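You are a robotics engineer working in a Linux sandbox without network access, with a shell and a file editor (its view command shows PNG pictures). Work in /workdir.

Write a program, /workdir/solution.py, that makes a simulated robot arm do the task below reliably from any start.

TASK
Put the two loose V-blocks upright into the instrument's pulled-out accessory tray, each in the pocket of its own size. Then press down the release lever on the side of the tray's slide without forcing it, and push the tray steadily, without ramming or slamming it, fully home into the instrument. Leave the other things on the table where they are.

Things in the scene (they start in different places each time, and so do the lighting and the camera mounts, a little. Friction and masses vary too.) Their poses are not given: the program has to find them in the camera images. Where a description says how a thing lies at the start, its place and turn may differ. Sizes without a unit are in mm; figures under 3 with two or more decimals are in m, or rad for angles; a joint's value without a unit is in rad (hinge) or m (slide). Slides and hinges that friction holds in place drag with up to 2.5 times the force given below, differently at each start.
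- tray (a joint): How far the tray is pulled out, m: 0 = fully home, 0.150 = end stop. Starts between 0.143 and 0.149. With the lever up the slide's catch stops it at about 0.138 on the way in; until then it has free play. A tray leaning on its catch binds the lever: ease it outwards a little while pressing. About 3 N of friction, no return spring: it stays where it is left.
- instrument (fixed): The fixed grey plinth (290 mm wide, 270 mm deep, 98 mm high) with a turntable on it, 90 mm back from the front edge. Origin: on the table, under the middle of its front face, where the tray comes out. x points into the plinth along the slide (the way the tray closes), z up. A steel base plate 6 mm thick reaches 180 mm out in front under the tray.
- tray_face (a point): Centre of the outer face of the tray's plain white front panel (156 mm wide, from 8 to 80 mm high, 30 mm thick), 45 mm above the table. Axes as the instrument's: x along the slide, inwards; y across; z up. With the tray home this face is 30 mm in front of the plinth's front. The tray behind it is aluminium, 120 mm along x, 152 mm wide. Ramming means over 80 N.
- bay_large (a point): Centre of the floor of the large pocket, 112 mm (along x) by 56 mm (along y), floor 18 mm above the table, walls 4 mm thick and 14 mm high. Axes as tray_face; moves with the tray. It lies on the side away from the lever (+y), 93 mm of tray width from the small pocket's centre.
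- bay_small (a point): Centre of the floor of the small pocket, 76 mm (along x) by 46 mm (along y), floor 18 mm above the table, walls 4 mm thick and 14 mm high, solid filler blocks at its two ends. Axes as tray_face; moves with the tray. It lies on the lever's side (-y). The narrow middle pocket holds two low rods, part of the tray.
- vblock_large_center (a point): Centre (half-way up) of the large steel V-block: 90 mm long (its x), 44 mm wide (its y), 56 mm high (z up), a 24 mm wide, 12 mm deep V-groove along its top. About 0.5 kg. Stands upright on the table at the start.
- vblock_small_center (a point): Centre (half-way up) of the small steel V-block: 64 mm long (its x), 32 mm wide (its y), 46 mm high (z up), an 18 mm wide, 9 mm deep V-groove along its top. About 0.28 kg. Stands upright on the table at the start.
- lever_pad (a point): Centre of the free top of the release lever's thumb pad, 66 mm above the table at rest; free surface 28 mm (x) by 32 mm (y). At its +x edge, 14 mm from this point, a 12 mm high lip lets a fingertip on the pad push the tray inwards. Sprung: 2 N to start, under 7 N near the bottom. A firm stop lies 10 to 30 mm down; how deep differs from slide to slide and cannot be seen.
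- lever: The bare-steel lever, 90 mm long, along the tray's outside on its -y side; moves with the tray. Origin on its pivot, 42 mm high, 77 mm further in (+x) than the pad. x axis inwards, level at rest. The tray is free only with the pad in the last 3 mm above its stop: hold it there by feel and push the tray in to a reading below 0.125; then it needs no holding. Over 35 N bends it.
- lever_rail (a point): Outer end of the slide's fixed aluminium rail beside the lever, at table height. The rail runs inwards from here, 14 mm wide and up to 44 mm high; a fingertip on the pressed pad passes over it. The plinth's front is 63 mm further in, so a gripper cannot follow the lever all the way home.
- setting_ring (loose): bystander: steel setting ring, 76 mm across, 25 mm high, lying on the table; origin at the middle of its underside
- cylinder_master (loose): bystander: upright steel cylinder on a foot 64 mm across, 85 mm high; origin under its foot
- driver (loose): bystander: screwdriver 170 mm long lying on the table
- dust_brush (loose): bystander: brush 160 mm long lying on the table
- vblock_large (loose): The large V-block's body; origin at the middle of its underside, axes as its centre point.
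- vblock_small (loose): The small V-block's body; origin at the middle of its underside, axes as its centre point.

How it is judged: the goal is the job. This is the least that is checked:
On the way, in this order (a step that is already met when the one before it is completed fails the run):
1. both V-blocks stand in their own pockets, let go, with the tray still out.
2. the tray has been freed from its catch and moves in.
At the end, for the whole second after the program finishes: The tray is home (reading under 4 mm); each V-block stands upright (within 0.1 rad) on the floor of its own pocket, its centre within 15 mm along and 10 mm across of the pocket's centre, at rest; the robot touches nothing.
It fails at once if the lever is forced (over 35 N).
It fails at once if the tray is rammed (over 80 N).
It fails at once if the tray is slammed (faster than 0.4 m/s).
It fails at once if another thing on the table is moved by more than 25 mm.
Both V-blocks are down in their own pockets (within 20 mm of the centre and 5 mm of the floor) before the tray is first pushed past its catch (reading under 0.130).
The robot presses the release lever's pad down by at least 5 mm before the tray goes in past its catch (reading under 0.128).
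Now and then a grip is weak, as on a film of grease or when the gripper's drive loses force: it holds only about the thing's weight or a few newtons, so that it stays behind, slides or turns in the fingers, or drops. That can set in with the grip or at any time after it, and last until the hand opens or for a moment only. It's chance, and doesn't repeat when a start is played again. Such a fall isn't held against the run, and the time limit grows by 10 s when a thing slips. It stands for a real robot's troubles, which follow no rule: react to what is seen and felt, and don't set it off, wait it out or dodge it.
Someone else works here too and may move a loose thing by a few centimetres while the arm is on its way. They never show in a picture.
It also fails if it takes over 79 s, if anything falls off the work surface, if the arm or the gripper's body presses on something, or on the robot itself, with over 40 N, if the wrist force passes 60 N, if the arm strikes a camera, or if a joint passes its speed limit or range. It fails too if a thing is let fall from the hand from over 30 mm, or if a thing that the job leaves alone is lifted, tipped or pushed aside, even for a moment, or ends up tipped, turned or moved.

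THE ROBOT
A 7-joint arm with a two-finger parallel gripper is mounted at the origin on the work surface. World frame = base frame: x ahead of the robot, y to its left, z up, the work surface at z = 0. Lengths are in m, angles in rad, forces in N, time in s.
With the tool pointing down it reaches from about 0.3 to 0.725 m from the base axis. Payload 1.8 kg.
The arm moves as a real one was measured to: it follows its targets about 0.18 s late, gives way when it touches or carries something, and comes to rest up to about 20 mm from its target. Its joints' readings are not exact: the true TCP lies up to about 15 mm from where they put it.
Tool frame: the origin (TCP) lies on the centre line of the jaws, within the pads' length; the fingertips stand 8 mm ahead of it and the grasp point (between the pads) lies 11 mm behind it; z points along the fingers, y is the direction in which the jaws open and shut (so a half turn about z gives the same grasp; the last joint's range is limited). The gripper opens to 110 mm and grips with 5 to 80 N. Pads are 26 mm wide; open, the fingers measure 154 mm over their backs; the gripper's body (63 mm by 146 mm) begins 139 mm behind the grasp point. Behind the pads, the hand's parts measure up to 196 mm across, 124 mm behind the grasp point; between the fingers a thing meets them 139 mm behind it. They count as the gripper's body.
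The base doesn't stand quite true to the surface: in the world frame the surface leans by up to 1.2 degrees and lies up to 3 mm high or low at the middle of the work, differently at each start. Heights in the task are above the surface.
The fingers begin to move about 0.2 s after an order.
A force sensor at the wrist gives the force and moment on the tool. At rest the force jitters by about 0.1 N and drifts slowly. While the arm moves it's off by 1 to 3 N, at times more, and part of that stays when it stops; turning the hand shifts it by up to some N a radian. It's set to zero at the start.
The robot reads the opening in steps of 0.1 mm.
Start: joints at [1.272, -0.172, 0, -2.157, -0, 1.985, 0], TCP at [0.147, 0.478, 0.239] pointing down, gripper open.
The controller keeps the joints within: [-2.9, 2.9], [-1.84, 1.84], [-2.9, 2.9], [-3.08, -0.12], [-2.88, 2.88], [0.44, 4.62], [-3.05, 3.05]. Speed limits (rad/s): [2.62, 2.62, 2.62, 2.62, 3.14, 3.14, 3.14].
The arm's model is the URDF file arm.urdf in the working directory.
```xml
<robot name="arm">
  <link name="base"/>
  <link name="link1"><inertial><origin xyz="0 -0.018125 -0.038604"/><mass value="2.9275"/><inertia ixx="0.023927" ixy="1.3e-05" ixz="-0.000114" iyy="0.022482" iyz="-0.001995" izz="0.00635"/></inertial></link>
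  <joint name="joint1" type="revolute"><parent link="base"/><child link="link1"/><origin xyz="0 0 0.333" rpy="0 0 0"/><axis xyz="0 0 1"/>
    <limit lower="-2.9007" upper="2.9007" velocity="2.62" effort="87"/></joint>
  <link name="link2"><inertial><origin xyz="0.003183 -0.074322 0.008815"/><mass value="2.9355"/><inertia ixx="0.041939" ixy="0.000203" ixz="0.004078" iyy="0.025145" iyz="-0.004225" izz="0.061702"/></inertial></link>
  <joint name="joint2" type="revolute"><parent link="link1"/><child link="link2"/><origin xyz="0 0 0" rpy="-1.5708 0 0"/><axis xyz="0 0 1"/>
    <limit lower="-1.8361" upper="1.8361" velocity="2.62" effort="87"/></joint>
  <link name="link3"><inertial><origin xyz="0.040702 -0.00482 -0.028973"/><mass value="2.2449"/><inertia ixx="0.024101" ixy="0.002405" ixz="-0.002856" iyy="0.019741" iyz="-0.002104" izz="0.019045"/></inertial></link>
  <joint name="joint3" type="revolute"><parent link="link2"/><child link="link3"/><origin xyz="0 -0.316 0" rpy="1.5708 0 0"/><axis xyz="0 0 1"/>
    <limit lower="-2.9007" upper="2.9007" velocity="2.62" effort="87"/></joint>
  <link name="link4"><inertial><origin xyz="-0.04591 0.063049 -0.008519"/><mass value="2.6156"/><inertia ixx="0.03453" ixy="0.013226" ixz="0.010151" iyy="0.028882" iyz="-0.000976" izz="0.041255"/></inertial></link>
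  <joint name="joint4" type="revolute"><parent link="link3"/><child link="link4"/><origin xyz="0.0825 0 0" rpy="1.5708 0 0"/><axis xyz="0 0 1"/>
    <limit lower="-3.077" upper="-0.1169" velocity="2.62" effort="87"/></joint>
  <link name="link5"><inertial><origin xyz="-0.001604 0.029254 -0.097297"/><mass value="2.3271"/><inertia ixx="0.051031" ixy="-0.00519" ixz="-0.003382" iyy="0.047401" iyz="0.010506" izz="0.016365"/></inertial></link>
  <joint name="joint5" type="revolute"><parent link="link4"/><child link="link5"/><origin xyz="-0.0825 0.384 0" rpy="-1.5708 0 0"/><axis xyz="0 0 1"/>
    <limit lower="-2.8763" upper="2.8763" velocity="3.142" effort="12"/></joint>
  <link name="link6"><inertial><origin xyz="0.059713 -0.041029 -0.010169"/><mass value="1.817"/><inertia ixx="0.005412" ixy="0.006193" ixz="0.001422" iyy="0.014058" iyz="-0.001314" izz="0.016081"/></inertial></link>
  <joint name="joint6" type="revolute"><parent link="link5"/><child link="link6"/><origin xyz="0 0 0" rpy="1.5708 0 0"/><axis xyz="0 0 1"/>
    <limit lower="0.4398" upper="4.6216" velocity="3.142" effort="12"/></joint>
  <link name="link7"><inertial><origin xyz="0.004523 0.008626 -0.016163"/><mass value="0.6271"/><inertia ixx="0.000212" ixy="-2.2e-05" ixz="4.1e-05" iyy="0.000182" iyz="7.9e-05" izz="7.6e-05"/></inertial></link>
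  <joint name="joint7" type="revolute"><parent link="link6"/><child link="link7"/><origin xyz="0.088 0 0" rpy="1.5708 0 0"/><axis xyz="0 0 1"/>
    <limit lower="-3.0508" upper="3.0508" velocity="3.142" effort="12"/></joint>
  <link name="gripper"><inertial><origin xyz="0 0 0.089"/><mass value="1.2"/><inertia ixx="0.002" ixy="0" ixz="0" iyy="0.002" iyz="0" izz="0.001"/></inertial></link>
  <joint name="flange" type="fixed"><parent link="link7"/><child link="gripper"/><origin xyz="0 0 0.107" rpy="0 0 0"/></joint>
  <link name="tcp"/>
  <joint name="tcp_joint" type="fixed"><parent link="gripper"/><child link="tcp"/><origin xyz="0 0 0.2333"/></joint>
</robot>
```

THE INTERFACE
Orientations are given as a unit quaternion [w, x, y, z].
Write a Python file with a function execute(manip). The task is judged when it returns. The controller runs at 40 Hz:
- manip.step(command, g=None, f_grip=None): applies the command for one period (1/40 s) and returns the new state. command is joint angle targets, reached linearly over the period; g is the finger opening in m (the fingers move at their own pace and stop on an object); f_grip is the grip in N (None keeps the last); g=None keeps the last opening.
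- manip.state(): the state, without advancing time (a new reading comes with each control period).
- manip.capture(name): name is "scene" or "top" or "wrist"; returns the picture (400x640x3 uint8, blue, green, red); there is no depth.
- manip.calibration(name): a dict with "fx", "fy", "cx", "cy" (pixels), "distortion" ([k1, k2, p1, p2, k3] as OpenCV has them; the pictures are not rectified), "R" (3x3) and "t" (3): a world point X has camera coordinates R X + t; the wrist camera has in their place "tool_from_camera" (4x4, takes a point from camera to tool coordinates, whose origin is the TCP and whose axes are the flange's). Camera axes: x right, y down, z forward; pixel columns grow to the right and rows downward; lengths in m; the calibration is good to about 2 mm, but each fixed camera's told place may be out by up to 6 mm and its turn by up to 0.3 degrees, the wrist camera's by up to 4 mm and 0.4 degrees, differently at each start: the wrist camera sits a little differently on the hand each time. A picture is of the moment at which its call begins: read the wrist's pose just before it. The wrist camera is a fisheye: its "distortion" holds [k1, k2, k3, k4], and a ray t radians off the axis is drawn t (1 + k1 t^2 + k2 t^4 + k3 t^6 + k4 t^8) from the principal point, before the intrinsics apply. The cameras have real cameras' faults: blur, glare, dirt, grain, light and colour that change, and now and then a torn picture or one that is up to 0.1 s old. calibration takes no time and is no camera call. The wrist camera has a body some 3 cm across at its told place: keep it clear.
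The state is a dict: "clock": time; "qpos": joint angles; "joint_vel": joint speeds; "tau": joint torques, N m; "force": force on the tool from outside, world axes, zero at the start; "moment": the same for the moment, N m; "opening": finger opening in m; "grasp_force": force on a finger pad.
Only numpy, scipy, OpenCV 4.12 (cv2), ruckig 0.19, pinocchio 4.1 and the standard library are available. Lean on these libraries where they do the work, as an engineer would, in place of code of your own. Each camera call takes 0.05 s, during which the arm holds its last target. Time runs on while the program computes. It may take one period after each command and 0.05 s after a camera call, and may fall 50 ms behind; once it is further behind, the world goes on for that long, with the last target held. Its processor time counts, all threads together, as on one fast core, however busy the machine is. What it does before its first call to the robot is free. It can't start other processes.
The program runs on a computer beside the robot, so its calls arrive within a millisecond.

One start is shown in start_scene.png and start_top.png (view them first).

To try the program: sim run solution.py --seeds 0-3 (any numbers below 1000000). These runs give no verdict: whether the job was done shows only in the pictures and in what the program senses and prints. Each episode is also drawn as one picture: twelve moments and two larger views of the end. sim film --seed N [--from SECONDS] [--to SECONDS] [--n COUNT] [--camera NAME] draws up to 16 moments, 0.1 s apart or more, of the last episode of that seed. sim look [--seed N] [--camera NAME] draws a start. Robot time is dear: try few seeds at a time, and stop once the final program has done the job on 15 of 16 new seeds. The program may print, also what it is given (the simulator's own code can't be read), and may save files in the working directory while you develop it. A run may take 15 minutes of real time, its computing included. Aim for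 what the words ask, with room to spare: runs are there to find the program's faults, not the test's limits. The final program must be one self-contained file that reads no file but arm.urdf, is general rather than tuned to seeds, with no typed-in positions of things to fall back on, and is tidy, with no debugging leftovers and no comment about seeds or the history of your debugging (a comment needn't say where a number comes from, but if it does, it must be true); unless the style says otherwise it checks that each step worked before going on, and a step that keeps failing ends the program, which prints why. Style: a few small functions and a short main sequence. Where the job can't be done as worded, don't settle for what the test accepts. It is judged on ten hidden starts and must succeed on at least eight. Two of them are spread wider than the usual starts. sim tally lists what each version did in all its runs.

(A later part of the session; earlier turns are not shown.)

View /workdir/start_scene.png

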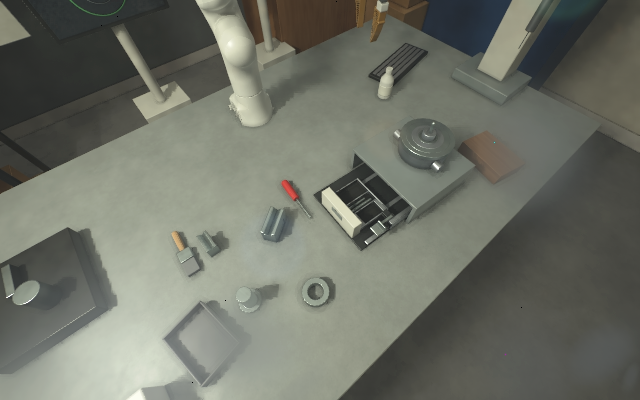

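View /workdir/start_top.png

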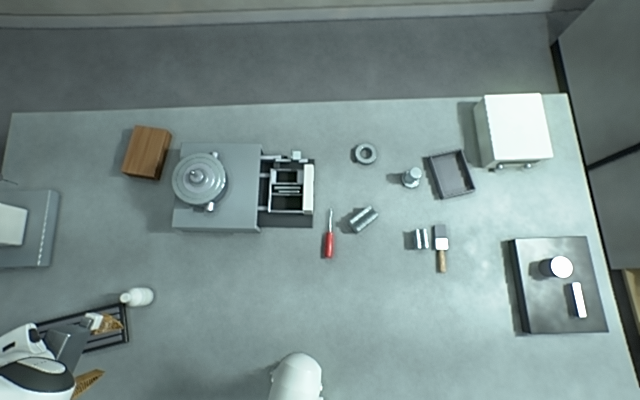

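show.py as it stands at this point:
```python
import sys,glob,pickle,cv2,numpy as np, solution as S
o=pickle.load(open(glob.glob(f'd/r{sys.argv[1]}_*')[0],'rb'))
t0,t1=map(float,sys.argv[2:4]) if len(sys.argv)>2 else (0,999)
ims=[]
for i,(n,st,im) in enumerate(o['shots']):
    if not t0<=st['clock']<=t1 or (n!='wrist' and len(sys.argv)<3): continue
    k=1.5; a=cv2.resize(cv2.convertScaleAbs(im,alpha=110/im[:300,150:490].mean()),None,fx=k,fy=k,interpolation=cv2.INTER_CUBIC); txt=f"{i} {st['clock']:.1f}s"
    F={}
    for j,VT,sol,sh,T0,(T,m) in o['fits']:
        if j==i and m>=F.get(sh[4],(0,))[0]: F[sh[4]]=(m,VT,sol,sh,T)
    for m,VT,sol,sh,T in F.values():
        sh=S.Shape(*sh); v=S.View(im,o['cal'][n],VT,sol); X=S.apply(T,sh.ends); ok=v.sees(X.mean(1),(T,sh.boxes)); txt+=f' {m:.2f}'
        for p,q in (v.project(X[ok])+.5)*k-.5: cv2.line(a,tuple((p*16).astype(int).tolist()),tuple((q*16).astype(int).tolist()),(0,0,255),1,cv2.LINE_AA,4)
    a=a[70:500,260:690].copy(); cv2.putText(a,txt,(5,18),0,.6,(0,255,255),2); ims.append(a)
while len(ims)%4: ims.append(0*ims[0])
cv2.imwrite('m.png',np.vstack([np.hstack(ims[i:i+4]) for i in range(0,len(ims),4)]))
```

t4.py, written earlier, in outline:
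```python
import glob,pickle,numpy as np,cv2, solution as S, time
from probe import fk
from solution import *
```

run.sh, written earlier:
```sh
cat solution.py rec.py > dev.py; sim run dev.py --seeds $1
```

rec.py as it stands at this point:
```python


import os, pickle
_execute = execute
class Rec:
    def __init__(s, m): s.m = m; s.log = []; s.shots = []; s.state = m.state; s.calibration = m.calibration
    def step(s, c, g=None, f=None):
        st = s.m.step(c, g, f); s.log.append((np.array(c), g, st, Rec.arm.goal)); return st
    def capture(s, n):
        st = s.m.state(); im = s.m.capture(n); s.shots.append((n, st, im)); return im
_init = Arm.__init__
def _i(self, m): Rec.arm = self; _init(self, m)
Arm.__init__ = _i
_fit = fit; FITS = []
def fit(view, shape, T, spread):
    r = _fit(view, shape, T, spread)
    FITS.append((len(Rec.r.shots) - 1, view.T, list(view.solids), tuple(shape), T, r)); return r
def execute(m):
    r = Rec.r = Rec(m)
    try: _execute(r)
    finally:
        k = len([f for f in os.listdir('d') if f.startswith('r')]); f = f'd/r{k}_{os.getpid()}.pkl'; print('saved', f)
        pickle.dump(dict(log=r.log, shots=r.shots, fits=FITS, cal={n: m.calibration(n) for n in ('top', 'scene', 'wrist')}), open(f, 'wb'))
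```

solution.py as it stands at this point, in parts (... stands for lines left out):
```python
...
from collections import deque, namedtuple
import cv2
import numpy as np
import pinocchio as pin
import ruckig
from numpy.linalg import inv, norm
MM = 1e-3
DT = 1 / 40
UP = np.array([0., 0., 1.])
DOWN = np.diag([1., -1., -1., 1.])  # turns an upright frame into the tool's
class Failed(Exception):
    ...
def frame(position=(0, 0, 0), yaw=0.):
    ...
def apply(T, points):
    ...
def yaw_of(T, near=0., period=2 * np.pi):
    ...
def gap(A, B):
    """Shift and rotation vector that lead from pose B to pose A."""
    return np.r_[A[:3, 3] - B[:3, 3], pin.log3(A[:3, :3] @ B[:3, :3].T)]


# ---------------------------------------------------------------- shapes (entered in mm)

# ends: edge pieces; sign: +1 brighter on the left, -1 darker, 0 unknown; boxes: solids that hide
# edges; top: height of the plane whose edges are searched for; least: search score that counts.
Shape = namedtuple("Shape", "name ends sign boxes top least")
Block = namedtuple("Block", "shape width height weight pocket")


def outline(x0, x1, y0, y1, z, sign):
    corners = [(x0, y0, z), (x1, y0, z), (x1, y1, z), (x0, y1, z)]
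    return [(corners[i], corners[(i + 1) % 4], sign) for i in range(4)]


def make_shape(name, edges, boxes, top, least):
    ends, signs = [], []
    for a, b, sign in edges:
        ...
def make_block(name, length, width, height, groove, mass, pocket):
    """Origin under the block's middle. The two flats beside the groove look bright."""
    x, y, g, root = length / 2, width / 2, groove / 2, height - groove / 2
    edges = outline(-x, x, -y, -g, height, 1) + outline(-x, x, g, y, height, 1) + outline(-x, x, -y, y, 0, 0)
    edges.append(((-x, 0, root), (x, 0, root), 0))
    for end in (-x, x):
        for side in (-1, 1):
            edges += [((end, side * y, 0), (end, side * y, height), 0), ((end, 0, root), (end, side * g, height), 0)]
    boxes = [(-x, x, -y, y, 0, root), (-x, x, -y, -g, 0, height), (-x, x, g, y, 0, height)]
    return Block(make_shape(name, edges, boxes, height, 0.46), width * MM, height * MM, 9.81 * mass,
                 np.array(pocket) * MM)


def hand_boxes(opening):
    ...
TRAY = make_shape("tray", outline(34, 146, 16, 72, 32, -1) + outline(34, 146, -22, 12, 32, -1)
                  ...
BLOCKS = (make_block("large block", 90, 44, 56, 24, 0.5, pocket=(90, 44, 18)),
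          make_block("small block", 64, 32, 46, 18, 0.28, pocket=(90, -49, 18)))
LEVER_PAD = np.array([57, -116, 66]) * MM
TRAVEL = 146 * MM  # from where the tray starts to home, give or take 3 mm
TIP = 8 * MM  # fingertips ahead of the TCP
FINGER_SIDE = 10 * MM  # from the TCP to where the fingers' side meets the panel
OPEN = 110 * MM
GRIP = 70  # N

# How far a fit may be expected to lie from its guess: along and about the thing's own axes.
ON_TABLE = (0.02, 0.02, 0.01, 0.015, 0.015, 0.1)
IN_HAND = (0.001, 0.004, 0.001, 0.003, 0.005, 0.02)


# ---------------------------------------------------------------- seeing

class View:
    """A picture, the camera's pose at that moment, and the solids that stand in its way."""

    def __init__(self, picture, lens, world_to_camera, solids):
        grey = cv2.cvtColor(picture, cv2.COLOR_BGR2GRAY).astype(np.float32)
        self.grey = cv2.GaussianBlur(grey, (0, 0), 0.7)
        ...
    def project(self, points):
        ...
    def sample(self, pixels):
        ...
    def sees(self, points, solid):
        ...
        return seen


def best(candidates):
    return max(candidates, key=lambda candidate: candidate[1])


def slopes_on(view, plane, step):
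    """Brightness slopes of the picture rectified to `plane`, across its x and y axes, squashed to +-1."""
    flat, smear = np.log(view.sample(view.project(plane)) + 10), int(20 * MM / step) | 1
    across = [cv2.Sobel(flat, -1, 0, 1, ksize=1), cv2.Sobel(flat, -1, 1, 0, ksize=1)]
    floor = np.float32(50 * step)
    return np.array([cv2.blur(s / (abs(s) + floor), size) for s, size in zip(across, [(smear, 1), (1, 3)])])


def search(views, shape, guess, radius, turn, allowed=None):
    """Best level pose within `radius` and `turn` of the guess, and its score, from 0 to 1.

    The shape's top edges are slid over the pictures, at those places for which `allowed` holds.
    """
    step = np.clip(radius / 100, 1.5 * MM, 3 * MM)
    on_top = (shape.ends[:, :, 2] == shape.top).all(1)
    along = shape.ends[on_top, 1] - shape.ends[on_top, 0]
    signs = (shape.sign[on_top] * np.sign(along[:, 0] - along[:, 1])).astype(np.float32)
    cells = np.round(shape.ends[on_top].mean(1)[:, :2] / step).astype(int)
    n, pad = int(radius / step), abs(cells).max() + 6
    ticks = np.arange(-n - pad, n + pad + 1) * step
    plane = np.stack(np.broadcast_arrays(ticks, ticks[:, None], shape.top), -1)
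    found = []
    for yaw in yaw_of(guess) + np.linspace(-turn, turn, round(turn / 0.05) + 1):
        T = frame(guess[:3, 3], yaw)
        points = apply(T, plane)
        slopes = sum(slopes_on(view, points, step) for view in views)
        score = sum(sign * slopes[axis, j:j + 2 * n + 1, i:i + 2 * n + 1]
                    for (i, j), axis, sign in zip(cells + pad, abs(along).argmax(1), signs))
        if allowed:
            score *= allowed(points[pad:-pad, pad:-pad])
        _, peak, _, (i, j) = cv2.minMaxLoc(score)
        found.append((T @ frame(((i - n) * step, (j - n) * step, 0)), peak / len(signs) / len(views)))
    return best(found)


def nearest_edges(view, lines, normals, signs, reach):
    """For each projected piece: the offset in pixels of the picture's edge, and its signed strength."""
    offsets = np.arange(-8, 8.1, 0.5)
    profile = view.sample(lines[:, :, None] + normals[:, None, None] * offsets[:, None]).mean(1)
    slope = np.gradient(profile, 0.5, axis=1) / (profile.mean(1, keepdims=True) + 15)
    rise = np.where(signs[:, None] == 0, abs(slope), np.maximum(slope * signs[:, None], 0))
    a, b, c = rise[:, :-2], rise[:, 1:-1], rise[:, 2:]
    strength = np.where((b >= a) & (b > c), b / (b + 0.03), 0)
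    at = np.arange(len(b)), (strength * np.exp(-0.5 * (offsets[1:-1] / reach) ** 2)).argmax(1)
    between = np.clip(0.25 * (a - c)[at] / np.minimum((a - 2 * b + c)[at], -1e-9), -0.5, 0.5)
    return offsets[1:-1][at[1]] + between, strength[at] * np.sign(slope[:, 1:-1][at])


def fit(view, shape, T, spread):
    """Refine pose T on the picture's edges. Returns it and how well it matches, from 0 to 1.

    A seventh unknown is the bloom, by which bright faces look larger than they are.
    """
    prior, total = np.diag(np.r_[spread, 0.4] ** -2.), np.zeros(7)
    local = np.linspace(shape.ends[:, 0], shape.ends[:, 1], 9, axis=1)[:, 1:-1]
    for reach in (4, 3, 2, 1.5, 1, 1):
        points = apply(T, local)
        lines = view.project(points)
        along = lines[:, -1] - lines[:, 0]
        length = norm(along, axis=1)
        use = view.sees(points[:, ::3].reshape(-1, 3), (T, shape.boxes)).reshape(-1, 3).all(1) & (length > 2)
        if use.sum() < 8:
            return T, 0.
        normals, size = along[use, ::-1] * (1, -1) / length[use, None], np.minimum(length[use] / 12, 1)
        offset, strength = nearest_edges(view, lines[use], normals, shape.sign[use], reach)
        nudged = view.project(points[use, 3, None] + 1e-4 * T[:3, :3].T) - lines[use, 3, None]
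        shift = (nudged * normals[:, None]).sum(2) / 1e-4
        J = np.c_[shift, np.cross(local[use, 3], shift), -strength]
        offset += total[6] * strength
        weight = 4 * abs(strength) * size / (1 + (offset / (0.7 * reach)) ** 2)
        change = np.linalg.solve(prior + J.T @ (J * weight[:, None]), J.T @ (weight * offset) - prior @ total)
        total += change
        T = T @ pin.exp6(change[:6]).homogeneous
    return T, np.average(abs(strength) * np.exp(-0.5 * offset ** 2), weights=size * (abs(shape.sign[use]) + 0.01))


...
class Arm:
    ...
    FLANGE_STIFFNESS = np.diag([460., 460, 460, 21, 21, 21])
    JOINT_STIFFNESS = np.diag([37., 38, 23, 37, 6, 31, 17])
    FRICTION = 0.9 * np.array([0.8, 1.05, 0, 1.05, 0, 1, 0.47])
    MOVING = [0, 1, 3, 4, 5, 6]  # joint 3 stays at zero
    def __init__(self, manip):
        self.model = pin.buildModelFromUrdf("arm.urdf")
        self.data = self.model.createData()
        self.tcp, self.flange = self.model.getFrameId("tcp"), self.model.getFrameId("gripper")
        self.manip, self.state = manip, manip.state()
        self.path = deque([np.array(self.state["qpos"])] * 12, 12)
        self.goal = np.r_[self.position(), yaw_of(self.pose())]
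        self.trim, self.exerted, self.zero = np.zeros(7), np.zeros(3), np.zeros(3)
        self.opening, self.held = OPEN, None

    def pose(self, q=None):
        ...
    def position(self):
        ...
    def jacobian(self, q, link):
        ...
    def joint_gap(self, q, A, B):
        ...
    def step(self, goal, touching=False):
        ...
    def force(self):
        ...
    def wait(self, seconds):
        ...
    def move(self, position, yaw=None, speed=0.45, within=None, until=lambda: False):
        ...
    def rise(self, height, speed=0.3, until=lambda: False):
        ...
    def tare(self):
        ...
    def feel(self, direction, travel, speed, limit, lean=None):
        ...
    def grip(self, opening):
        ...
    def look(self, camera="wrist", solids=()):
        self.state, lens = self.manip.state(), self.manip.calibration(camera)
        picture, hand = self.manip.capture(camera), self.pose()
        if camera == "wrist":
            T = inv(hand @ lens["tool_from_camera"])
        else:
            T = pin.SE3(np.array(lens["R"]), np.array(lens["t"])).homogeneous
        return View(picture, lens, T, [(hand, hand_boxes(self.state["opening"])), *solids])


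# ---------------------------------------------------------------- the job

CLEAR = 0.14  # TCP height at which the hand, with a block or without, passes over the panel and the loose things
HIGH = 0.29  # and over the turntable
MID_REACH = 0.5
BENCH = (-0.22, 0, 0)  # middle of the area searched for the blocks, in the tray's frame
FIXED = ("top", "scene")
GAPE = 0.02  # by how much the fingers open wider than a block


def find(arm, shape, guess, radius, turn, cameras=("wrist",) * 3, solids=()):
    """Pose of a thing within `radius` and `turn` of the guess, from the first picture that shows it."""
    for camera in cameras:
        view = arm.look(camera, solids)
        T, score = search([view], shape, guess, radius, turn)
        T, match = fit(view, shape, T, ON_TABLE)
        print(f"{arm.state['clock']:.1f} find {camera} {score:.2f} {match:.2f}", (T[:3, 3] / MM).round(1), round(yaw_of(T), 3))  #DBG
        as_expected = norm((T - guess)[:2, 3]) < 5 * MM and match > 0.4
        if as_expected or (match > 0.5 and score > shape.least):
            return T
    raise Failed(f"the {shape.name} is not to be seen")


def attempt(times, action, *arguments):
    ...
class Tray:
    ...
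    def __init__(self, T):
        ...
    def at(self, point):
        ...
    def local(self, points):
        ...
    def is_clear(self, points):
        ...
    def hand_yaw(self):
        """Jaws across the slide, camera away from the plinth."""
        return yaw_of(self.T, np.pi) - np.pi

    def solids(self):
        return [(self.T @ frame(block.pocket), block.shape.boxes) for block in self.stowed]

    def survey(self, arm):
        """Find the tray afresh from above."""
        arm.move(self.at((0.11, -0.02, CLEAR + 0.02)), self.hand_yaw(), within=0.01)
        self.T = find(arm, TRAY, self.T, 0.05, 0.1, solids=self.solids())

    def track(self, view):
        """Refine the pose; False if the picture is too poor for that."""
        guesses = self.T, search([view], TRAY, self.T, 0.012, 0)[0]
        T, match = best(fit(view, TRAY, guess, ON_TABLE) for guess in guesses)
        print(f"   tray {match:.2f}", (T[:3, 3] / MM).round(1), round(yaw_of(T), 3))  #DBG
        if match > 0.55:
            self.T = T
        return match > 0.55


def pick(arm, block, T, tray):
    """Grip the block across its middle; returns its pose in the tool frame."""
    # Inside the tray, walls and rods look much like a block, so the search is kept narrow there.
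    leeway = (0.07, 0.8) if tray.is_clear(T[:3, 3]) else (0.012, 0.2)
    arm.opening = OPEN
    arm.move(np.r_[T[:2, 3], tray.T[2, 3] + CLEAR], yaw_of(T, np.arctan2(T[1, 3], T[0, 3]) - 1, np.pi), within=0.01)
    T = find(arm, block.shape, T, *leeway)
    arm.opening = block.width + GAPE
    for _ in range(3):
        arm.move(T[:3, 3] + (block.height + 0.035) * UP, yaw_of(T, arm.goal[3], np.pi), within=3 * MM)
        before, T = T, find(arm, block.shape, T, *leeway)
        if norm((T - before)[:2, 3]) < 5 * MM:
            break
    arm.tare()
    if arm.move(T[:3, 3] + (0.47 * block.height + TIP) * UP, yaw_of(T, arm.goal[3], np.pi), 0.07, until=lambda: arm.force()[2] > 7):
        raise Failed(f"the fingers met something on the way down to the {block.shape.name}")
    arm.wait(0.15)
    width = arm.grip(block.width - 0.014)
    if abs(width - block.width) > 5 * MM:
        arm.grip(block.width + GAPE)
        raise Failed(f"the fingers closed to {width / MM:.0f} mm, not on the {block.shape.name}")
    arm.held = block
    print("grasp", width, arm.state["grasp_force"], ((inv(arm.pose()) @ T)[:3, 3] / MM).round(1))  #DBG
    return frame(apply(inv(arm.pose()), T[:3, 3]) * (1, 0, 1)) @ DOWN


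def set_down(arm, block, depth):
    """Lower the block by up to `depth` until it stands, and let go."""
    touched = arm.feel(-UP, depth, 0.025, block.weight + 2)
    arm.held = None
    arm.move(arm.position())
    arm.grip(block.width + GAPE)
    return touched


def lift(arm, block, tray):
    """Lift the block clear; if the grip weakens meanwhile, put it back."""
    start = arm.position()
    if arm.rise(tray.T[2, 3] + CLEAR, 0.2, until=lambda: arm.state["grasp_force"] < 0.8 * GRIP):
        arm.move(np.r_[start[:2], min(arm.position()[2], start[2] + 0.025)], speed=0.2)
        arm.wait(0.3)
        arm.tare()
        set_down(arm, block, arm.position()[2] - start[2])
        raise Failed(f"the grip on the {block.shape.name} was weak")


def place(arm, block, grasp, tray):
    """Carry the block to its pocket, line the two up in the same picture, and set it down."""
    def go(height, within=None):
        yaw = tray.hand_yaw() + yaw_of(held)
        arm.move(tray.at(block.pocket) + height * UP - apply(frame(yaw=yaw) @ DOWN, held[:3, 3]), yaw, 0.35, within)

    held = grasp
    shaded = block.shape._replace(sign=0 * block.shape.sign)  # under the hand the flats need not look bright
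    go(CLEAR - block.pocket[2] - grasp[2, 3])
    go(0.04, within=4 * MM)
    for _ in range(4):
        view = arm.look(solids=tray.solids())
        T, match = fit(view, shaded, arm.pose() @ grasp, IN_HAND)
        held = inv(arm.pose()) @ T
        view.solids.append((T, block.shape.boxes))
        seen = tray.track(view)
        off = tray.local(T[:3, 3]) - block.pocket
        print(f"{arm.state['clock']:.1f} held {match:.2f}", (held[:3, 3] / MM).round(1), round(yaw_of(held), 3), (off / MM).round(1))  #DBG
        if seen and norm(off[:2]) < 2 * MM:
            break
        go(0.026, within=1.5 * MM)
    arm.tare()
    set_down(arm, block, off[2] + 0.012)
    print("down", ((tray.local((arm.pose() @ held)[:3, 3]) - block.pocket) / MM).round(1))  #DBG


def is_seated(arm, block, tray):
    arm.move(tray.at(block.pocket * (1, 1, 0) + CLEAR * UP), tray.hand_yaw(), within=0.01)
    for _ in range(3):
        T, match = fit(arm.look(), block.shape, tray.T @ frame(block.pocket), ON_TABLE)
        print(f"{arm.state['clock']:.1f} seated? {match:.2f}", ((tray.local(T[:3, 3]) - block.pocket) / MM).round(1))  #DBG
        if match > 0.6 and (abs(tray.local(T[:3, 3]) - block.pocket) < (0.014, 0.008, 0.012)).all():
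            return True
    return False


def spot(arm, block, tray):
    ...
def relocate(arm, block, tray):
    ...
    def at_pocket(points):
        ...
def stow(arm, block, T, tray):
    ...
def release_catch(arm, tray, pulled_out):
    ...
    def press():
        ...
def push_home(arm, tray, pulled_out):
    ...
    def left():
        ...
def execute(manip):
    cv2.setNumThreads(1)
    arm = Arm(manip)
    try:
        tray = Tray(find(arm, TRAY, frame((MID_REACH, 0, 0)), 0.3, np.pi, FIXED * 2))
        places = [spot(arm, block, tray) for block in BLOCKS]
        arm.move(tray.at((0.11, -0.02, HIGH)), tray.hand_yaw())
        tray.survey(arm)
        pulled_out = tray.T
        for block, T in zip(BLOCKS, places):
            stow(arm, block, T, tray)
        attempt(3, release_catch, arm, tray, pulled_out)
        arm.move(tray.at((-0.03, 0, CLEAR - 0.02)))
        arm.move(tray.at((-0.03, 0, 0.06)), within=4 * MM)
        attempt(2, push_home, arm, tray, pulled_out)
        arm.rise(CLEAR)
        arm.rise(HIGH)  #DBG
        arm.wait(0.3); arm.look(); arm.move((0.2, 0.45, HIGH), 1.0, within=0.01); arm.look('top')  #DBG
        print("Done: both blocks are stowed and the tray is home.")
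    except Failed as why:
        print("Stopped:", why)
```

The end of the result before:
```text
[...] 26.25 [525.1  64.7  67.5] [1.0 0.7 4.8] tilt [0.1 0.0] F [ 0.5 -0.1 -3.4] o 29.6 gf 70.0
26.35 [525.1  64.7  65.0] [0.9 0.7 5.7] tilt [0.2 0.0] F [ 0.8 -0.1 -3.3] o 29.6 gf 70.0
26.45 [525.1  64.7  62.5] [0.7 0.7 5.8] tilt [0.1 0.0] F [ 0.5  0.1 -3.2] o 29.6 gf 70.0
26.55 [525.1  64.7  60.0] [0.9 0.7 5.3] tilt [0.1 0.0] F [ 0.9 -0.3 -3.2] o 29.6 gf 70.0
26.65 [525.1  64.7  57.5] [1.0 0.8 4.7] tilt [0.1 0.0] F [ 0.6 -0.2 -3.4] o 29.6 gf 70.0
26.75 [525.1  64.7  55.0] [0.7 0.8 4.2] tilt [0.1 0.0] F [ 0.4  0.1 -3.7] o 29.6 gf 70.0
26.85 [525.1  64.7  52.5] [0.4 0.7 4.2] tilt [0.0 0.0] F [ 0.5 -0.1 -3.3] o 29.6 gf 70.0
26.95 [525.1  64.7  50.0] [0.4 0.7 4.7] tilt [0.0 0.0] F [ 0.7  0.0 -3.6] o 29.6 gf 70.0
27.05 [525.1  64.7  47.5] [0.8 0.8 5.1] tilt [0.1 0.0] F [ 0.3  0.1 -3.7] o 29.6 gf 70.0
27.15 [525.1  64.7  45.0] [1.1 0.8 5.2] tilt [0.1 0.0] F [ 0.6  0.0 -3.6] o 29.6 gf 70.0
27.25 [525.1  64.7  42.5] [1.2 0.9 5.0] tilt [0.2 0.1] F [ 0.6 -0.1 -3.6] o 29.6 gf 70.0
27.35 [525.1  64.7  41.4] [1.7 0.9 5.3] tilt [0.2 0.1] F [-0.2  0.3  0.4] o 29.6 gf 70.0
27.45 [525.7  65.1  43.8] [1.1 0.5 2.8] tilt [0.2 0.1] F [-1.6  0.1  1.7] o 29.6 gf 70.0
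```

```bash
cd /workdir; python3 - <<'E'
s=open('solution.py').read()
def rep(a,b):
    global s
    assert a in s,a
    s=s.replace(a,b)
def between(a,b,new):
    global s
    i=s.index(a); j=s.index(b,i); s=s[:i]+new+s[j:]
between("# How far a fit may","\n# ---------------------------------------------------------------- seeing","")
rep('''def fit(view, shape, T, spread):''','''def fit(view, shape, T):''')
rep('''    prior, total = np.diag(np.r_[spread, 0.4] ** -2.), np.zeros(7)''','''    spread = np.array([0.02, 0.02, 0.01, 0.015, 0.015, 0.1, 0.4])  # expected shifts, turns and bloom
    prior, total = np.diag(spread ** -2), np.zeros(7)''')
s=s.replace(", ON_TABLE)",")")
rep("self.opening, self.held = OPEN, None","self.opening, self.held, self.camera_error = OPEN, None, np.zeros(3)")
rep('inv(hand @ lens["tool_from_camera"])','inv(hand @ frame(-self.camera_error) @ lens["tool_from_camera"])')
between("    def survey(","    def track(",'''    def survey(self, arm, turn=0.):
        """Find the tray afresh from above."""
        arm.move(self.at(LOOKOUT + (CLEAR + 0.02) * UP), self.hand_yaw() + turn, within=0.01)
        self.T = find(arm, TRAY, self.T, 0.05, 0.1, solids=self.solids())

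''')
rep("def pick(",'''def calibrate(arm, tray):
    """Find how far the wrist camera sits from its told place: after a half turn, the tray seems twice that far off."""
    arm.move(tray.at(LOOKOUT + HIGH * UP), tray.hand_yaw() + np.pi)
    tray.survey(arm, np.pi)
    before = tray.at(LOOKOUT)
    tray.survey(arm)
    error = arm.pose()[:3, :3].T @ (tray.at(LOOKOUT) - before) * (0.5, 0.5, 0)
    print("camera", (error / MM).round(1))  #DBG
    if norm(error) > 0.01:
        raise Failed("the two views of the tray disagree")
    arm.camera_error = error
    tray.T = frame(-arm.pose()[:3, :3] @ error) @ tray.T


def pick(''')
rep("BENCH = (-0.22, 0, 0)  # middle of the area searched for the blocks, in the tray's frame","LOOKOUT = np.array([0.09, -0.02, 0])  # in the tray's frame: where the hand hovers to see it\nBENCH = np.array([-0.22, 0, 0])  # in the tray's frame: middle of the area searched for the blocks")
rep('''        arm.move(tray.at((0.11, -0.02, HIGH)), tray.hand_yaw())
        tray.survey(arm)
''','''        attempt(2, calibrate, arm, tray)
''')
rep("returns its pose in the tool frame.","returns where its origin lies in the tool frame.")
rep("return frame(apply(inv(arm.pose()), T[:3, 3]) * (1, 0, 1)) @ DOWN","return apply(inv(arm.pose()), T[:3, 3]) * (1, 0, 1)  # the jaws have centred it")
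between("def set_down(","def lift(",'''def lower(arm, block, depth):
    """Lower the block by up to `depth`, until it rests on something."""
    arm.tare()
    arm.feel(-UP, depth, 0.025, block.weight + 2)


def let_go(arm, block):
    arm.held = None
    arm.move(arm.position())
    arm.grip(block.width + GAPE)


''')
rep('''        arm.tare()
        set_down(arm, block, arm.position()[2] - start[2])
''','''        lower(arm, block, arm.position()[2] - start[2])
        let_go(arm, block)
''')
between("def place(","def is_seated",'''def place(arm, block, grasp, tray):
    """Carry the block to its pocket, line it up by sight and set it down by feel."""
    def go(offset, within=None):
        hand = frame(yaw=tray.hand_yaw()) @ DOWN
        arm.move(tray.at(block.pocket + offset) - apply(hand, grasp), tray.hand_yaw(), 0.35, within)

    def off():
        return tray.local(apply(arm.pose(), grasp)) - block.pocket

    go((CLEAR - block.pocket[2] - grasp[2]) * UP)
    go(0.04 * UP, within=4 * MM)
    for _ in range(4):
        in_hand = (arm.pose() @ frame(grasp) @ DOWN, block.shape.boxes)
        view = arm.look(solids=[in_hand, *tray.solids()])  #DBG
        print(f"{arm.state['clock']:.1f} held", [(round(m, 2), round(apply(inv(arm.pose()), T[:3, 3])[1] / MM, 1)) for d in (-.004, 0, .004) for T, m in [fit(View(arm.manip.shots[-1][2], view.lens, view.T, view.solids[:1]), block.shape._replace(sign=0 * block.shape.sign), in_hand[0] @ frame((0, d, 0)))]])  #DBG
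        if tray.track(arm.look(solids=[in_hand, *tray.solids()])) and norm(off()[:2]) < 2 * MM:
            break
        go(0.026 * UP, within=2 * MM)
    lower(arm, block, off()[2] + 0.012)
    print("down", (off() / MM).round(1))  #DBG
    # If it stops high it may be on a wall, so feel around. If that changes nothing, it has slid in the fingers.
    for x, y in ((0, 4), (0, -4), (4, 0), (-4, 0), (0, 0)):
        if off()[2] < 4.5 * MM:
            break
        go((x * MM, y * MM, off()[2] + 5 * MM), within=2 * MM)
        lower(arm, block, off()[2] + 0.012)
        print("down", (off() / MM).round(1))  #DBG
    let_go(arm, block)


''')
open('solution.py','w').write(s)
s=open('rec.py').read().replace("def fit(view, shape, T, spread):","def fit(view, shape, T):").replace("_fit(view, shape, T, spread)","_fit(view, shape, T)"); open('rec.py','w').write(s)
E
cat > inj2.py <<'E'

_place = place
def place(arm, block, grasp, tray):
    _place(arm, block, grasp + ((0, .008, 0) if block is BLOCKS[0] else (.008, 0, 0)), tray)
_rc = release_catch; first = [1]
def release_catch(arm, tray, pulled_out):
    if first:
        first.pop(); arm.opening = 0
        arm.move(tray.at((-0.03, 0, CLEAR))); arm.move(tray.at((-0.025, 0, 0.065)), within=.004); arm.tare()
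        arm.feel(tray.T[:3, 0], 0.05, 0.03, 18); print('INJECT at catch', tray.local(arm.position()))
        arm.move(arm.position() - .02 * tray.T[:3, 0]); arm.rise(CLEAR)
    _rc(arm, tray, pulled_out)
E
rm d/r*; sh run.sh 138,135 2>&1 | grep -v "  tray\|spot"; cat solution.py rec.py inj2.py > dev.py; sim run dev.py --seeds 139 | grep -v "  tray\|spot"
```

```text
seed 138: ran (51.83 s, 0.96 s of it while the program computed)
  peaks (forces smoothed over 0.04 s; joint_speed as a share of its limit): {'wrist_N': 23.51, 'joint_speed': 0.64}
  printed:
    0.0 find top 0.62 0.88 [557.4 -34.8  -4.1] 1.752
    3.9 find wrist 0.81 0.84 [556.3 -42.6  -0.6] 1.769
    6.7 find wrist 0.82 0.86 [568.7 -44.1   1.4] 1.765
    camera [ 2.1 -6.1 -0. ]
    8.6 find wrist 0.69 0.77 [ 396.7 -311.7    0.8] 0.096
    9.6 find wrist 0.67 0.68 [ 3.976e+02 -3.095e+02  2.000e-01] 0.095
    grasp 0.04182 69.79783113565352 [-0.1  1.1 36.2]
    14.7 held [(np.float64(0.43), np.float64(3.1)), (np.float64(0.52), np.float64(0.3)), (np.float64(0.36), np.float64(-4.9))]
    15.6 held [(np.float64(0.45), np.float64(3.4)), (np.float64(0.63), np.float64(0.5)), (np.float64(0.41), np.float64(-4.4))]
    down [-0.3 -0.6 -4.7]
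    19.5 seated? 0.79 [-2.2  0.  -4.7]
    21.0 find wrist 0.76 0.77 [ 644.4 -150.2   -2.4] -0.819
    22.0 find wrist 0.77 0.72 [ 6.432e+02 -1.471e+02  4.000e-01] -0.815
    grasp 0.029643000000000003 69.84584460900805 [-1.3 -0.5 31.5]
    26.6 held [(np.float64(0.51), np.float64(2.5)), (np.float64(0.62), np.float64(0.4)), (np.float64(0.46), np.float64(-4.2))]
    28.1 held [(np.float64(0.47), np.float64(2.9)), (np.float64(0.61), np.float64(0.2)), (np.float64(0.41), np.float64(-4.0))]
    down [-0.4 -1.2 -2.4]
    31.7 seated? 0.80 [-2.9 -0.4  0.7]
    35.8 pressed [  47.6 -116.9   54.1] [-2.6  1.8 10.9]
    37.9 pushed [  81.8 -119.1   54.7] [-3.3 -9.6 14.9]
    39.9 find wrist 0.33 0.78 [554.8  -6.    1.8] 1.765
    moved [0.03803345 0.00015139 0.00145106]
    45.0 home True 0.6 [  5.5 -21.8  -0.7]
    Done: both blocks are stowed and the tray is home.
    saved d/r0_14589.pkl
seed 135: ran (52.9 s, 1.02 s of it while the program computed)
  peaks (forces smoothed over 0.04 s; joint_speed as a share of its limit): {'wrist_N': 24.1, 'joint_speed': 0.65}
  printed:
    0.0 find top 0.62 0.90 [481.7   1.   -4.9] 1.772
    3.9 find wrist 0.74 0.83 [490.5  -5.5  -5.5] 1.794
    6.7 find wrist 0.75 0.82 [492.4  -2.1  -4. ] 1.789
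    camera [-1.3 -1.5 -0. ]
    8.5 find wrist 0.75 0.76 [ 351.3 -279.    -5.9] -1.389
    9.5 find wrist 0.74 0.71 [ 352.  -278.2   -3.6] -1.389
    grasp 0.04182 69.8641451822914 [-1.1  0.4 36. ]
    14.5 held [(np.float64(0.49), np.float64(1.0)), (np.float64(0.53), np.float64(0.2)), (np.float64(0.52), np.float64(-0.1))]
    15.4 held [(np.float64(0.47), np.float64(1.3)), (np.float64(0.53), np.float64(0.0)), (np.float64(0.53), np.float64(-0.0))]
    down [-1.7 -1.  -5.1]
    19.1 seated? 0.84 [-3.  -0.1 -7. ]
    20.7 find wrist 0.66 0.71 [ 619.8 -226.9   -5.5] -1.174
    21.8 find wrist 0.71 0.73 [ 619.9 -225.6   -3.1] -1.169
    grasp 0.029028 69.95333131484585 [-0.6  0.4 31.4]
    26.7 held [(np.float64(0.39), np.float64(3.9)), (np.float64(0.58), np.float64(0.5)), (np.float64(0.37), np.float64(-4.3))]
    28.2 held [(np.float64(0.43), np.float64(3.4)), (np.float64(0.63), np.float64(0.5)), (np.float64(0.39), np.float64(-3.7))]
    down [-0.5 -0.9 -7. ]
    32.0 seated? 0.84 [-3.8 -0.4 -3. ]
    35.6 pressed [  49.8 -116.8   63.3] [-2.9  1.2 10.6]
    36.2 eased [  46.7 -116.8   62. ] [-4.5  9.4 12.5]
    38.7 pushed [  81.3 -119.5   62.4] [ -3.5 -10.   14.4]
    40.8 find wrist 0.35 0.79 [483.1  32.9  -3.7] 1.791
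    moved [3.75932282e-02 2.55307602e-05 1.33235976e-03]
    46.1 home True -4.8 [  8.6 -21.1  -2.2]
    Done: both blocks are stowed and the tray is home.
    saved d/r1_14588.pkl
seed 135 drawn, picture: /workdir/pics/film_28_135.png
seed 138 drawn, picture: /workdir/pics/film_28_138.png
2 run
seed 139: ran (79.52 s, 2.17 s of it while the program computed)
  peaks (forces smoothed over 0.04 s; joint_speed as a share of its limit): {'wrist_N': 23.82, 'joint_speed': 0.69}
  printed:
    0.0 find top 0.55 0.86 [ 4.558e+02 -9.130e+01  4.000e-01] 1.403
    4.0 find wrist 0.75 0.87 [ 455.5 -100.8    5.8] 1.423
    6.8 find wrist 0.85 0.86 [455.6 -96.2   6.8] 1.424
    camera [-2.3  0.3 -0. ]
    8.6 find wrist 0.56 0.68 [ 683.5 -194.8    1.5] -0.4
    9.6 find wrist 0.54 0.63 [ 684.6 -193.3    4.1] -0.399
    grasp 0.041697000000000005 69.8673490598668 [-0.3 -0.3 36. ]
    14.4 held [(np.float64(0.49), np.float64(10.2)), (np.float64(0.53), np.float64(9.9)), (np.float64(0.4), np.float64(3.9))]
    15.3 held [(np.float64(0.49), np.float64(9.7)), (np.float64(0.61), np.float64(9.6)), (np.float64(0.51), np.float64(1.6))]
    down [-0.1  1.5 -2.4]
    19.1 seated? 0.76 [-1.3 -3.6 -2.2]
    20.8 find wrist 0.51 0.60 [ 534.8 -334.5    3.3] -1.059
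    21.9 find wrist 0.43 0.56 [ 535.7 -331.5    1.6] -1.047
    grasp 0.029643000000000003 69.82236961649136 [-0.2  0.1 31.2]
    Trying again: the grip on the small block was weak
    28.3 relocate 0.14 0.46 [-232. -115.    4.]
    28.3 relocate 0.14 0.0 [-107.   45.   18.]
    31.8 relocate 0.28 0.57 [-227. -107.    2.]
    33.6 find wrist 0.50 0.62 [ 535.3 -334.1    4.4] -1.046
    34.6 find wrist 0.43 0.56 [ 535.8 -331.9    1.6] -1.049
    grasp 0.029889000000000002 32.42970022337545 [-0.8 -0.2 31.5]
    Trying again: the grip on the small block was weak
    41.2 relocate 0.14 0.48 [-232. -113.    4.]
    42.6 find wrist 0.48 0.61 [ 534.5 -335.2    4.4] -1.048
    43.6 find wrist 0.41 0.21 [ 495.2 -319.9   12.6] -0.706
    43.7 find wrist 0.41 0.13 [ 493.5 -317.8    2.8] -0.705
    43.7 find wrist 0.42 0.58 [ 535.7 -332.8    2.4] -1.051
    grasp 0.028413 69.95878317537517 [-0.9 -0.3 31.5]
    48.7 held [(np.float64(0.48), np.float64(6.3)), (np.float64(0.54), np.float64(-0.5)), (np.float64(0.46), np.float64(-3.1))]
    50.4 held [(np.float64(0.53), np.float64(6.4)), (np.float64(0.53), np.float64(0.3)), (np.float64(0.4), np.float64(-3.9))]
    down [ 1.6 -0.8 -2.3]
    54.2 seated? 0.72 [ 3.9 -0.3 -1.6]
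    INJECT at catch [ 0.00089928 -0.00179036  0.06536348]
    63.2 pressed [  48.6 -117.1   53. ] [-2.3  1.8 11.1]
    65.2 pushed [  82.7 -118.1   52.7] [-4.6 -8.9 15.5]
    67.3 find wrist 0.38 0.82 [462.8 -52.9   6.7] 1.421
    moved [ 0.04617327 -0.00043658  0.00039359]
    72.5 home True -5.4 [ -0.9 -22.5   1.8]
    Done: both blocks are stowed and the tray is home.
    saved d/r2_18159.pkl
seed 139 drawn, picture: /workdir/pics/film_29_139.png
1 run
```

```bash
cd /workdir; python3 show.py 2 20 44
```

View /workdir/m.png

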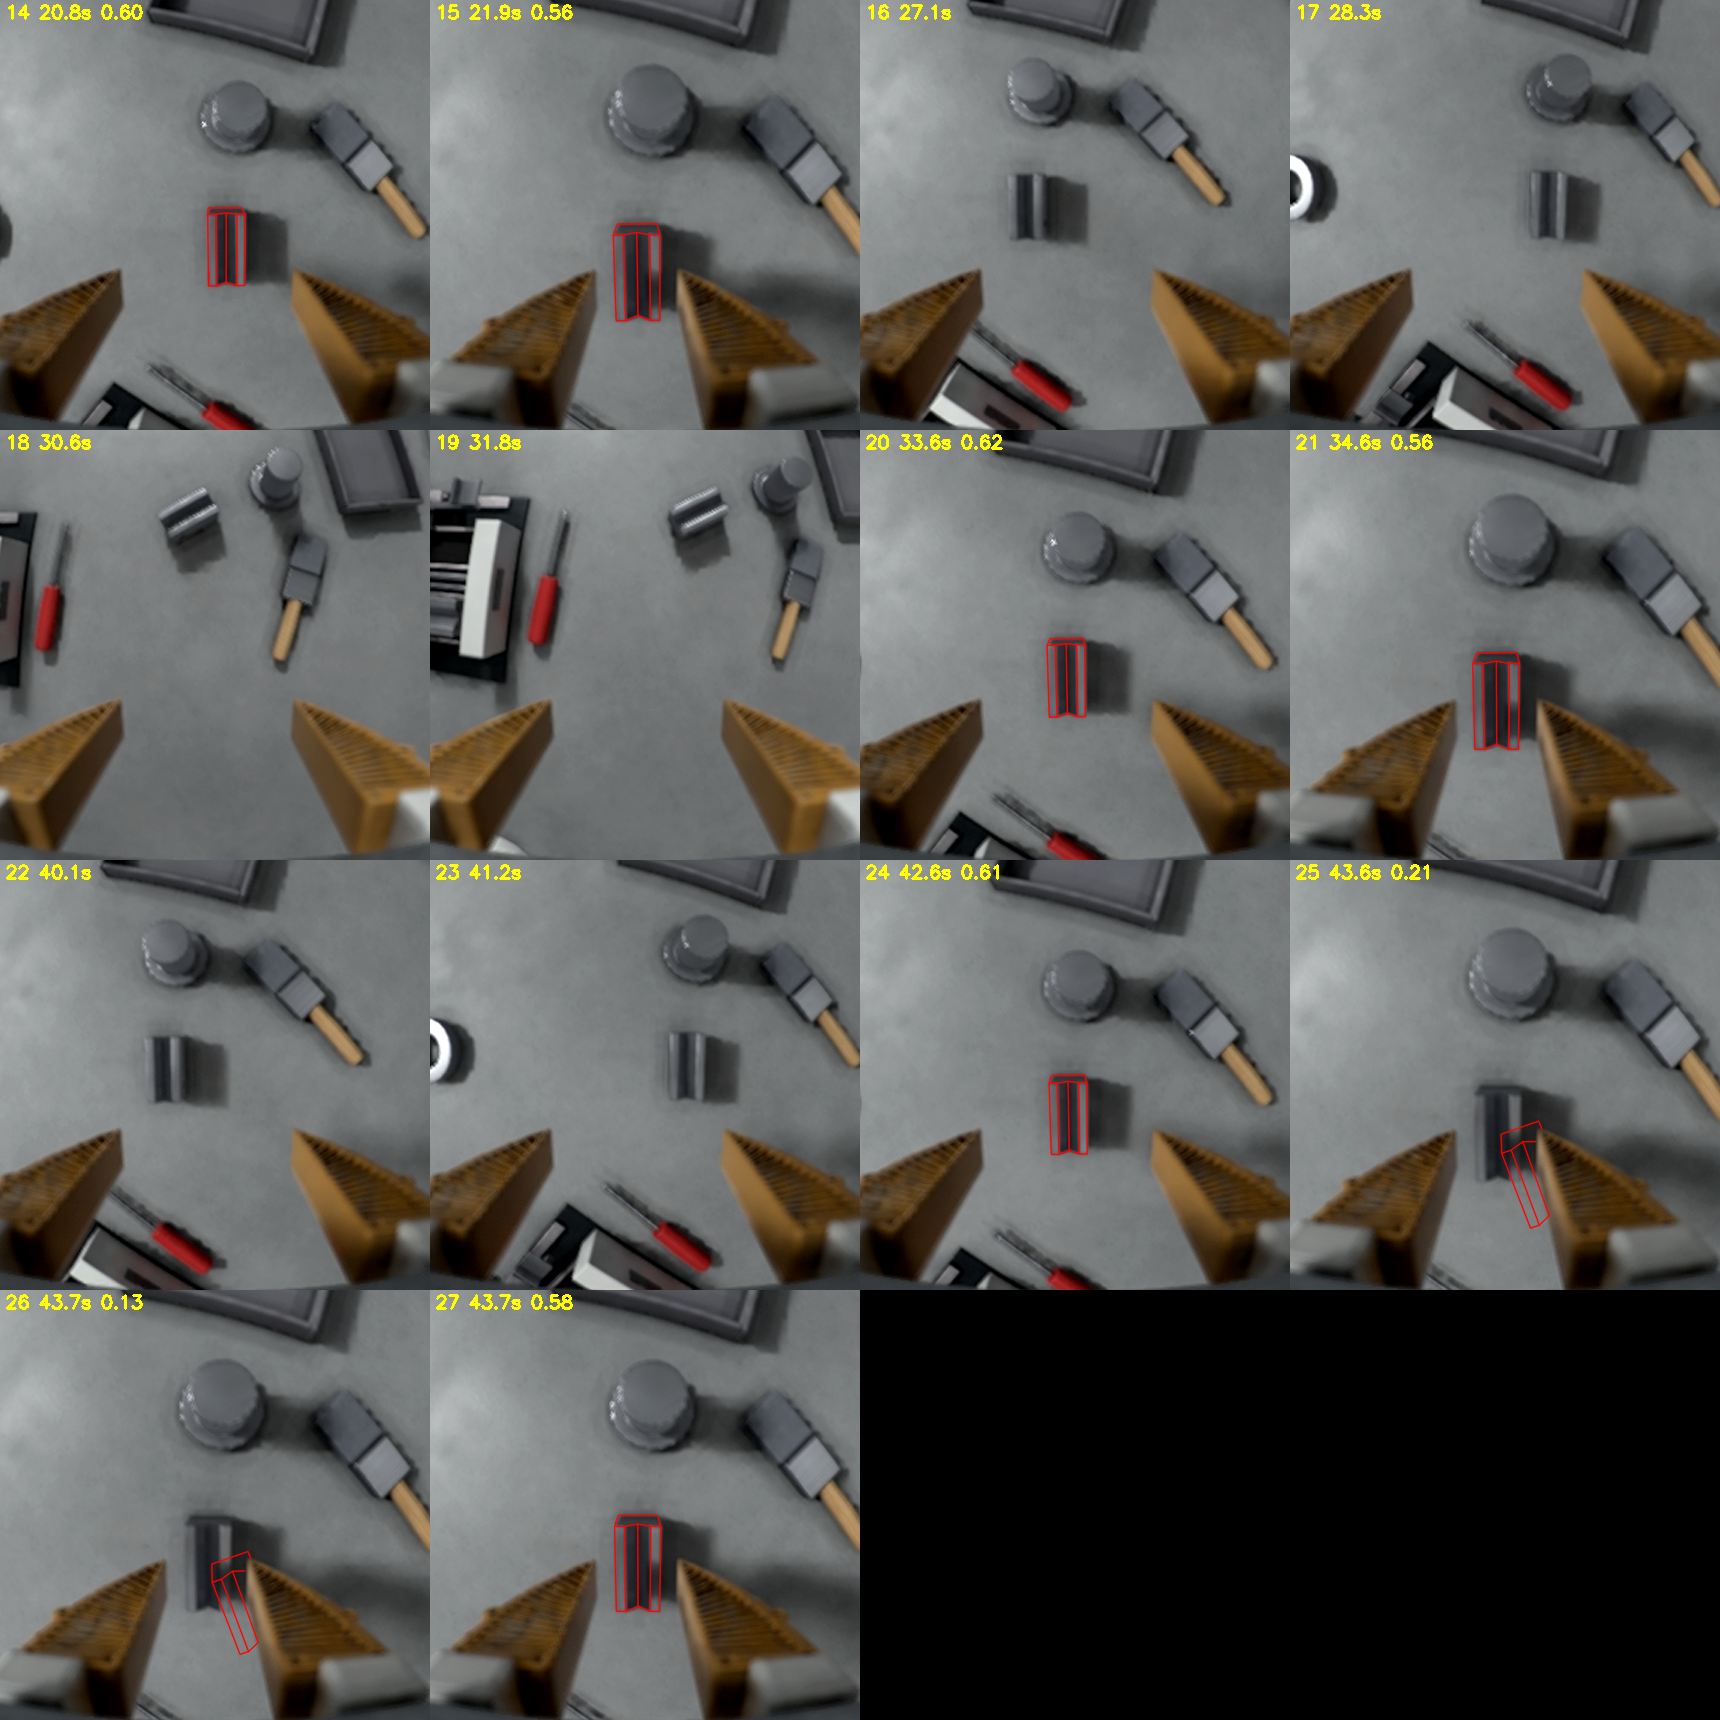

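```bash
cd /workdir; python3 - <<'E'
s=open('solution.py').read()
def rep(a,b):
    global s
    assert a in s,a
    s=s.replace(a,b)
rep("# ends: edge pieces; sign: +1 brighter on the left, -1 darker, 0 unknown; boxes: solids that hide\n# edges; top: height of the plane whose edges are searched for; least: search score that counts.",
"# ends: edge pieces; sign: from +1 (surely brighter on the left) over 0 (unknown) to -1; boxes: solids\n# that hide edges; top: height of the plane whose edges are searched for; least: search score that counts.")
rep('''def outline(x0, x1, y0, y1, z, sign):
    corners = [(x0, y0, z), (x1, y0, z), (x1, y1, z), (x0, y1, z)]
    return [(corners[i], corners[(i + 1) % 4], sign) for i in range(4)]''','''def outline(x0, x1, y0, y1, z, signs):
    """The edges of a level rectangle, anticlockwise from the one at y0."""
    corners = [(x0, y0, z), (x1, y0, z), (x1, y1, z), (x0, y1, z)]
    return list(zip(corners, corners[1:] + corners[:1], np.broadcast_to(signs, 4)))''')
rep('''The two flats beside the groove look bright."""''','''Its two flats look brighter than the groove, and mostly than the table."""''')
rep("    edges = outline(-x, x, -y, -g, height, 1) + outline(-x, x, g, y, height, 1) + outline(-x, x, -y, y, 0, 0)\n    edges.append(((-x, 0, root), (x, 0, root), 0))",
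"    edges = outline(-x, x, -y, -g, height, (0.4, 0.4, 1, 0.4)) + outline(-x, x, g, y, height, (1, 0.4, 0.4, 0.4))\n    edges += outline(-x, x, -y, y, 0, 0) + [((-x, 0, root), (x, 0, root), 0)]")
rep("def slopes_on(",'''def agreement(slope, sign):
    """How much a brightness slope looks like an edge of that sign."""
    return sign * slope + (1 - abs(sign)) * abs(slope)


def slopes_on(''')
rep('''        score = sum(sign * slopes[axis, j:j + 2 * n + 1, i:i + 2 * n + 1]
                    for (i, j), axis, sign in zip(cells + pad, abs(along).argmax(1), signs))''','''        maps = {(axis, sign): agreement(slopes[axis], sign) for axis, sign in set(kinds)}
        score = sum(maps[kind][j:j + 2 * n + 1, i:i + 2 * n + 1] for (i, j), kind in zip(cells + pad, kinds))''')
rep("    cells = np.round(","    kinds = list(zip(abs(along).argmax(1), signs))\n    cells = np.round(")
rep("np.where(signs[:, None] == 0, abs(slope), np.maximum(slope * signs[:, None], 0))","np.maximum(agreement(slope, signs[:, None]), 0)")
rep("(abs(shape.sign[use]) + 0.01)","np.where(shape.sign[use], 1, 0.01)")
open('solution.py','w').write(s)
E
cat > t7.py <<'E'
from t4 import *
from multiprocessing import Pool
def shapes(k):
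    return [b.shape._replace(sign=np.where(b.shape.sign==.4,k,b.shape.sign)) for b in BLOCKS]
C=[]
for f in sorted(glob.glob('d/r*'))+[f for f in sorted(glob.glob('old/r*'))]:
    o=pickle.load(open(f,'rb'))
    for j,VT,sol,sh,T0,(T,m) in o['fits']:
        n,st,im=o['shots'][j]; top=round(sh[-2]*1e3)
        if n=='wrist' and top!=32 and st['grasp_force']<1 and m>.5 and T[1,3]<-.12: C.append((View(im,o['cal'][n],VT,sol),int(top==46),T))
def run(k):
    R=[]
    for v,i,T in C:
        sh=shapes(k)[i]
        U,s=search([v],sh,T,.07,.8,lambda P:norm((P-T[:3,3])[...,:2],axis=-1)<.006); U,m=fit(v,sh,U)
        W,s2=search([v],sh,T,.07,.8,lambda P:norm((P-T[:3,3])[...,:2],axis=-1)>.02); W,m2=fit(v,sh,W)
        R.append((s,m,s2,m2,s-s2,m-m2,norm((U-T)[:2,3])*1e3,(U-T)[2,3]*1e3))
    c=o['cal']['top']; Q=[]
    for q in range(7,47):
        v=View(cv2.imread(f'pics/look_{q}.png'),c,pin.SE3(c['R'],c['t']).homogeneous,[]); tr=Tray(TR[q])
        for sh in shapes(k):
            U,s=search([v],sh,frame(tr.at(BENCH)),.3,np.pi/2,tr.is_clear); _,s2=search([v],sh,frame(tr.at(BENCH)),.3,np.pi/2,lambda P:tr.is_clear(P)&(norm((P-U[:3,3])[...,:2],axis=-1)>.05)); Q.append((s,s2,s-s2))
    return f'k={k}\n{np.percentile(R,[0,10,50,90,100],axis=0).round(2)}\n{np.percentile(Q,[0,3,10,50,100],axis=0).round(2).T}'
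c=o['cal']['top']; TR={q:search([View(cv2.imread(f'pics/look_{q}.png'),c,pin.SE3(c['R'],c['t']).homogeneous,[])],TRAY,frame((.5,0,0)),.3,np.pi)[0] for q in range(7,47)}
print(len(C)); print(*Pool(4).map(run,[1,.6,.4,.2]),sep='\n')
E
OMP_NUM_THREADS=1 python3 t7.py
```

```text
42
k=1
[[ 0.44  0.56  0.31  0.    0.02 -0.1   0.01 -3.02]
 [ 0.51  0.59  0.38  0.3   0.08  0.07  0.02 -0.91]
 [ 0.73  0.73  0.45  0.55  0.27  0.21  0.07 -0.01]
 [ 0.83  0.82  0.52  0.67  0.36  0.37  0.78  0.37]
 [ 0.84  0.84  0.54  0.73  0.39  0.58  5.65  5.94]]
[[0.36 0.44 0.53 0.65 0.78]
 [0.27 0.3  0.31 0.35 0.42]
 [0.01 0.12 0.18 0.3  0.42]]
k=0.6
[[ 0.53  0.56  0.37  0.13  0.08 -0.01  0.01 -3.02]
 [ 0.58  0.61  0.4   0.41  0.13  0.07  0.02 -0.91]
 [ 0.74  0.73  0.48  0.53  0.25  0.19  0.07 -0.1 ]
 [ 0.83  0.82  0.53  0.67  0.35  0.37  0.64  0.34]
 [ 0.84  0.84  0.55  0.73  0.36  0.42  2.48  0.9 ]]
[[0.39 0.46 0.55 0.65 0.78]
 [0.29 0.31 0.33 0.41 0.49]
 [0.02 0.11 0.13 0.25 0.4 ]]
k=0.4
[[ 0.58  0.62  0.39  0.18  0.11 -0.01  0.01 -3.02]
 [ 0.61  0.64  0.45  0.44  0.14  0.09  0.02 -0.83]
 [ 0.74  0.73  0.49  0.53  0.25  0.2   0.11  0.07]
 [ 0.83  0.82  0.55  0.63  0.32  0.37  0.64  1.32]
 [ 0.84  0.84  0.56  0.73  0.34  0.45  2.48  2.11]]
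[[0.39 0.49 0.56 0.65 0.78]
 [0.29 0.33 0.35 0.42 0.55]
 [0.02 0.06 0.08 0.21 0.4 ]]
k=0.2
[[ 0.64  0.66  0.44  0.28  0.1   0.08  0.01 -3.02]
 [ 0.66  0.68  0.48  0.47  0.16  0.12  0.03 -0.83]
 [ 0.75  0.75  0.53  0.56  0.23  0.18  0.13  0.09]
 [ 0.83  0.82  0.56  0.63  0.29  0.31  0.67  1.7 ]
 [ 0.84  0.84  0.59  0.67  0.31  0.4   2.48  3.57]]
[[0.42 0.49 0.57 0.65 0.78]
 [0.34 0.35 0.37 0.45 0.61]
 [0.01 0.01 0.04 0.16 0.38]]
```

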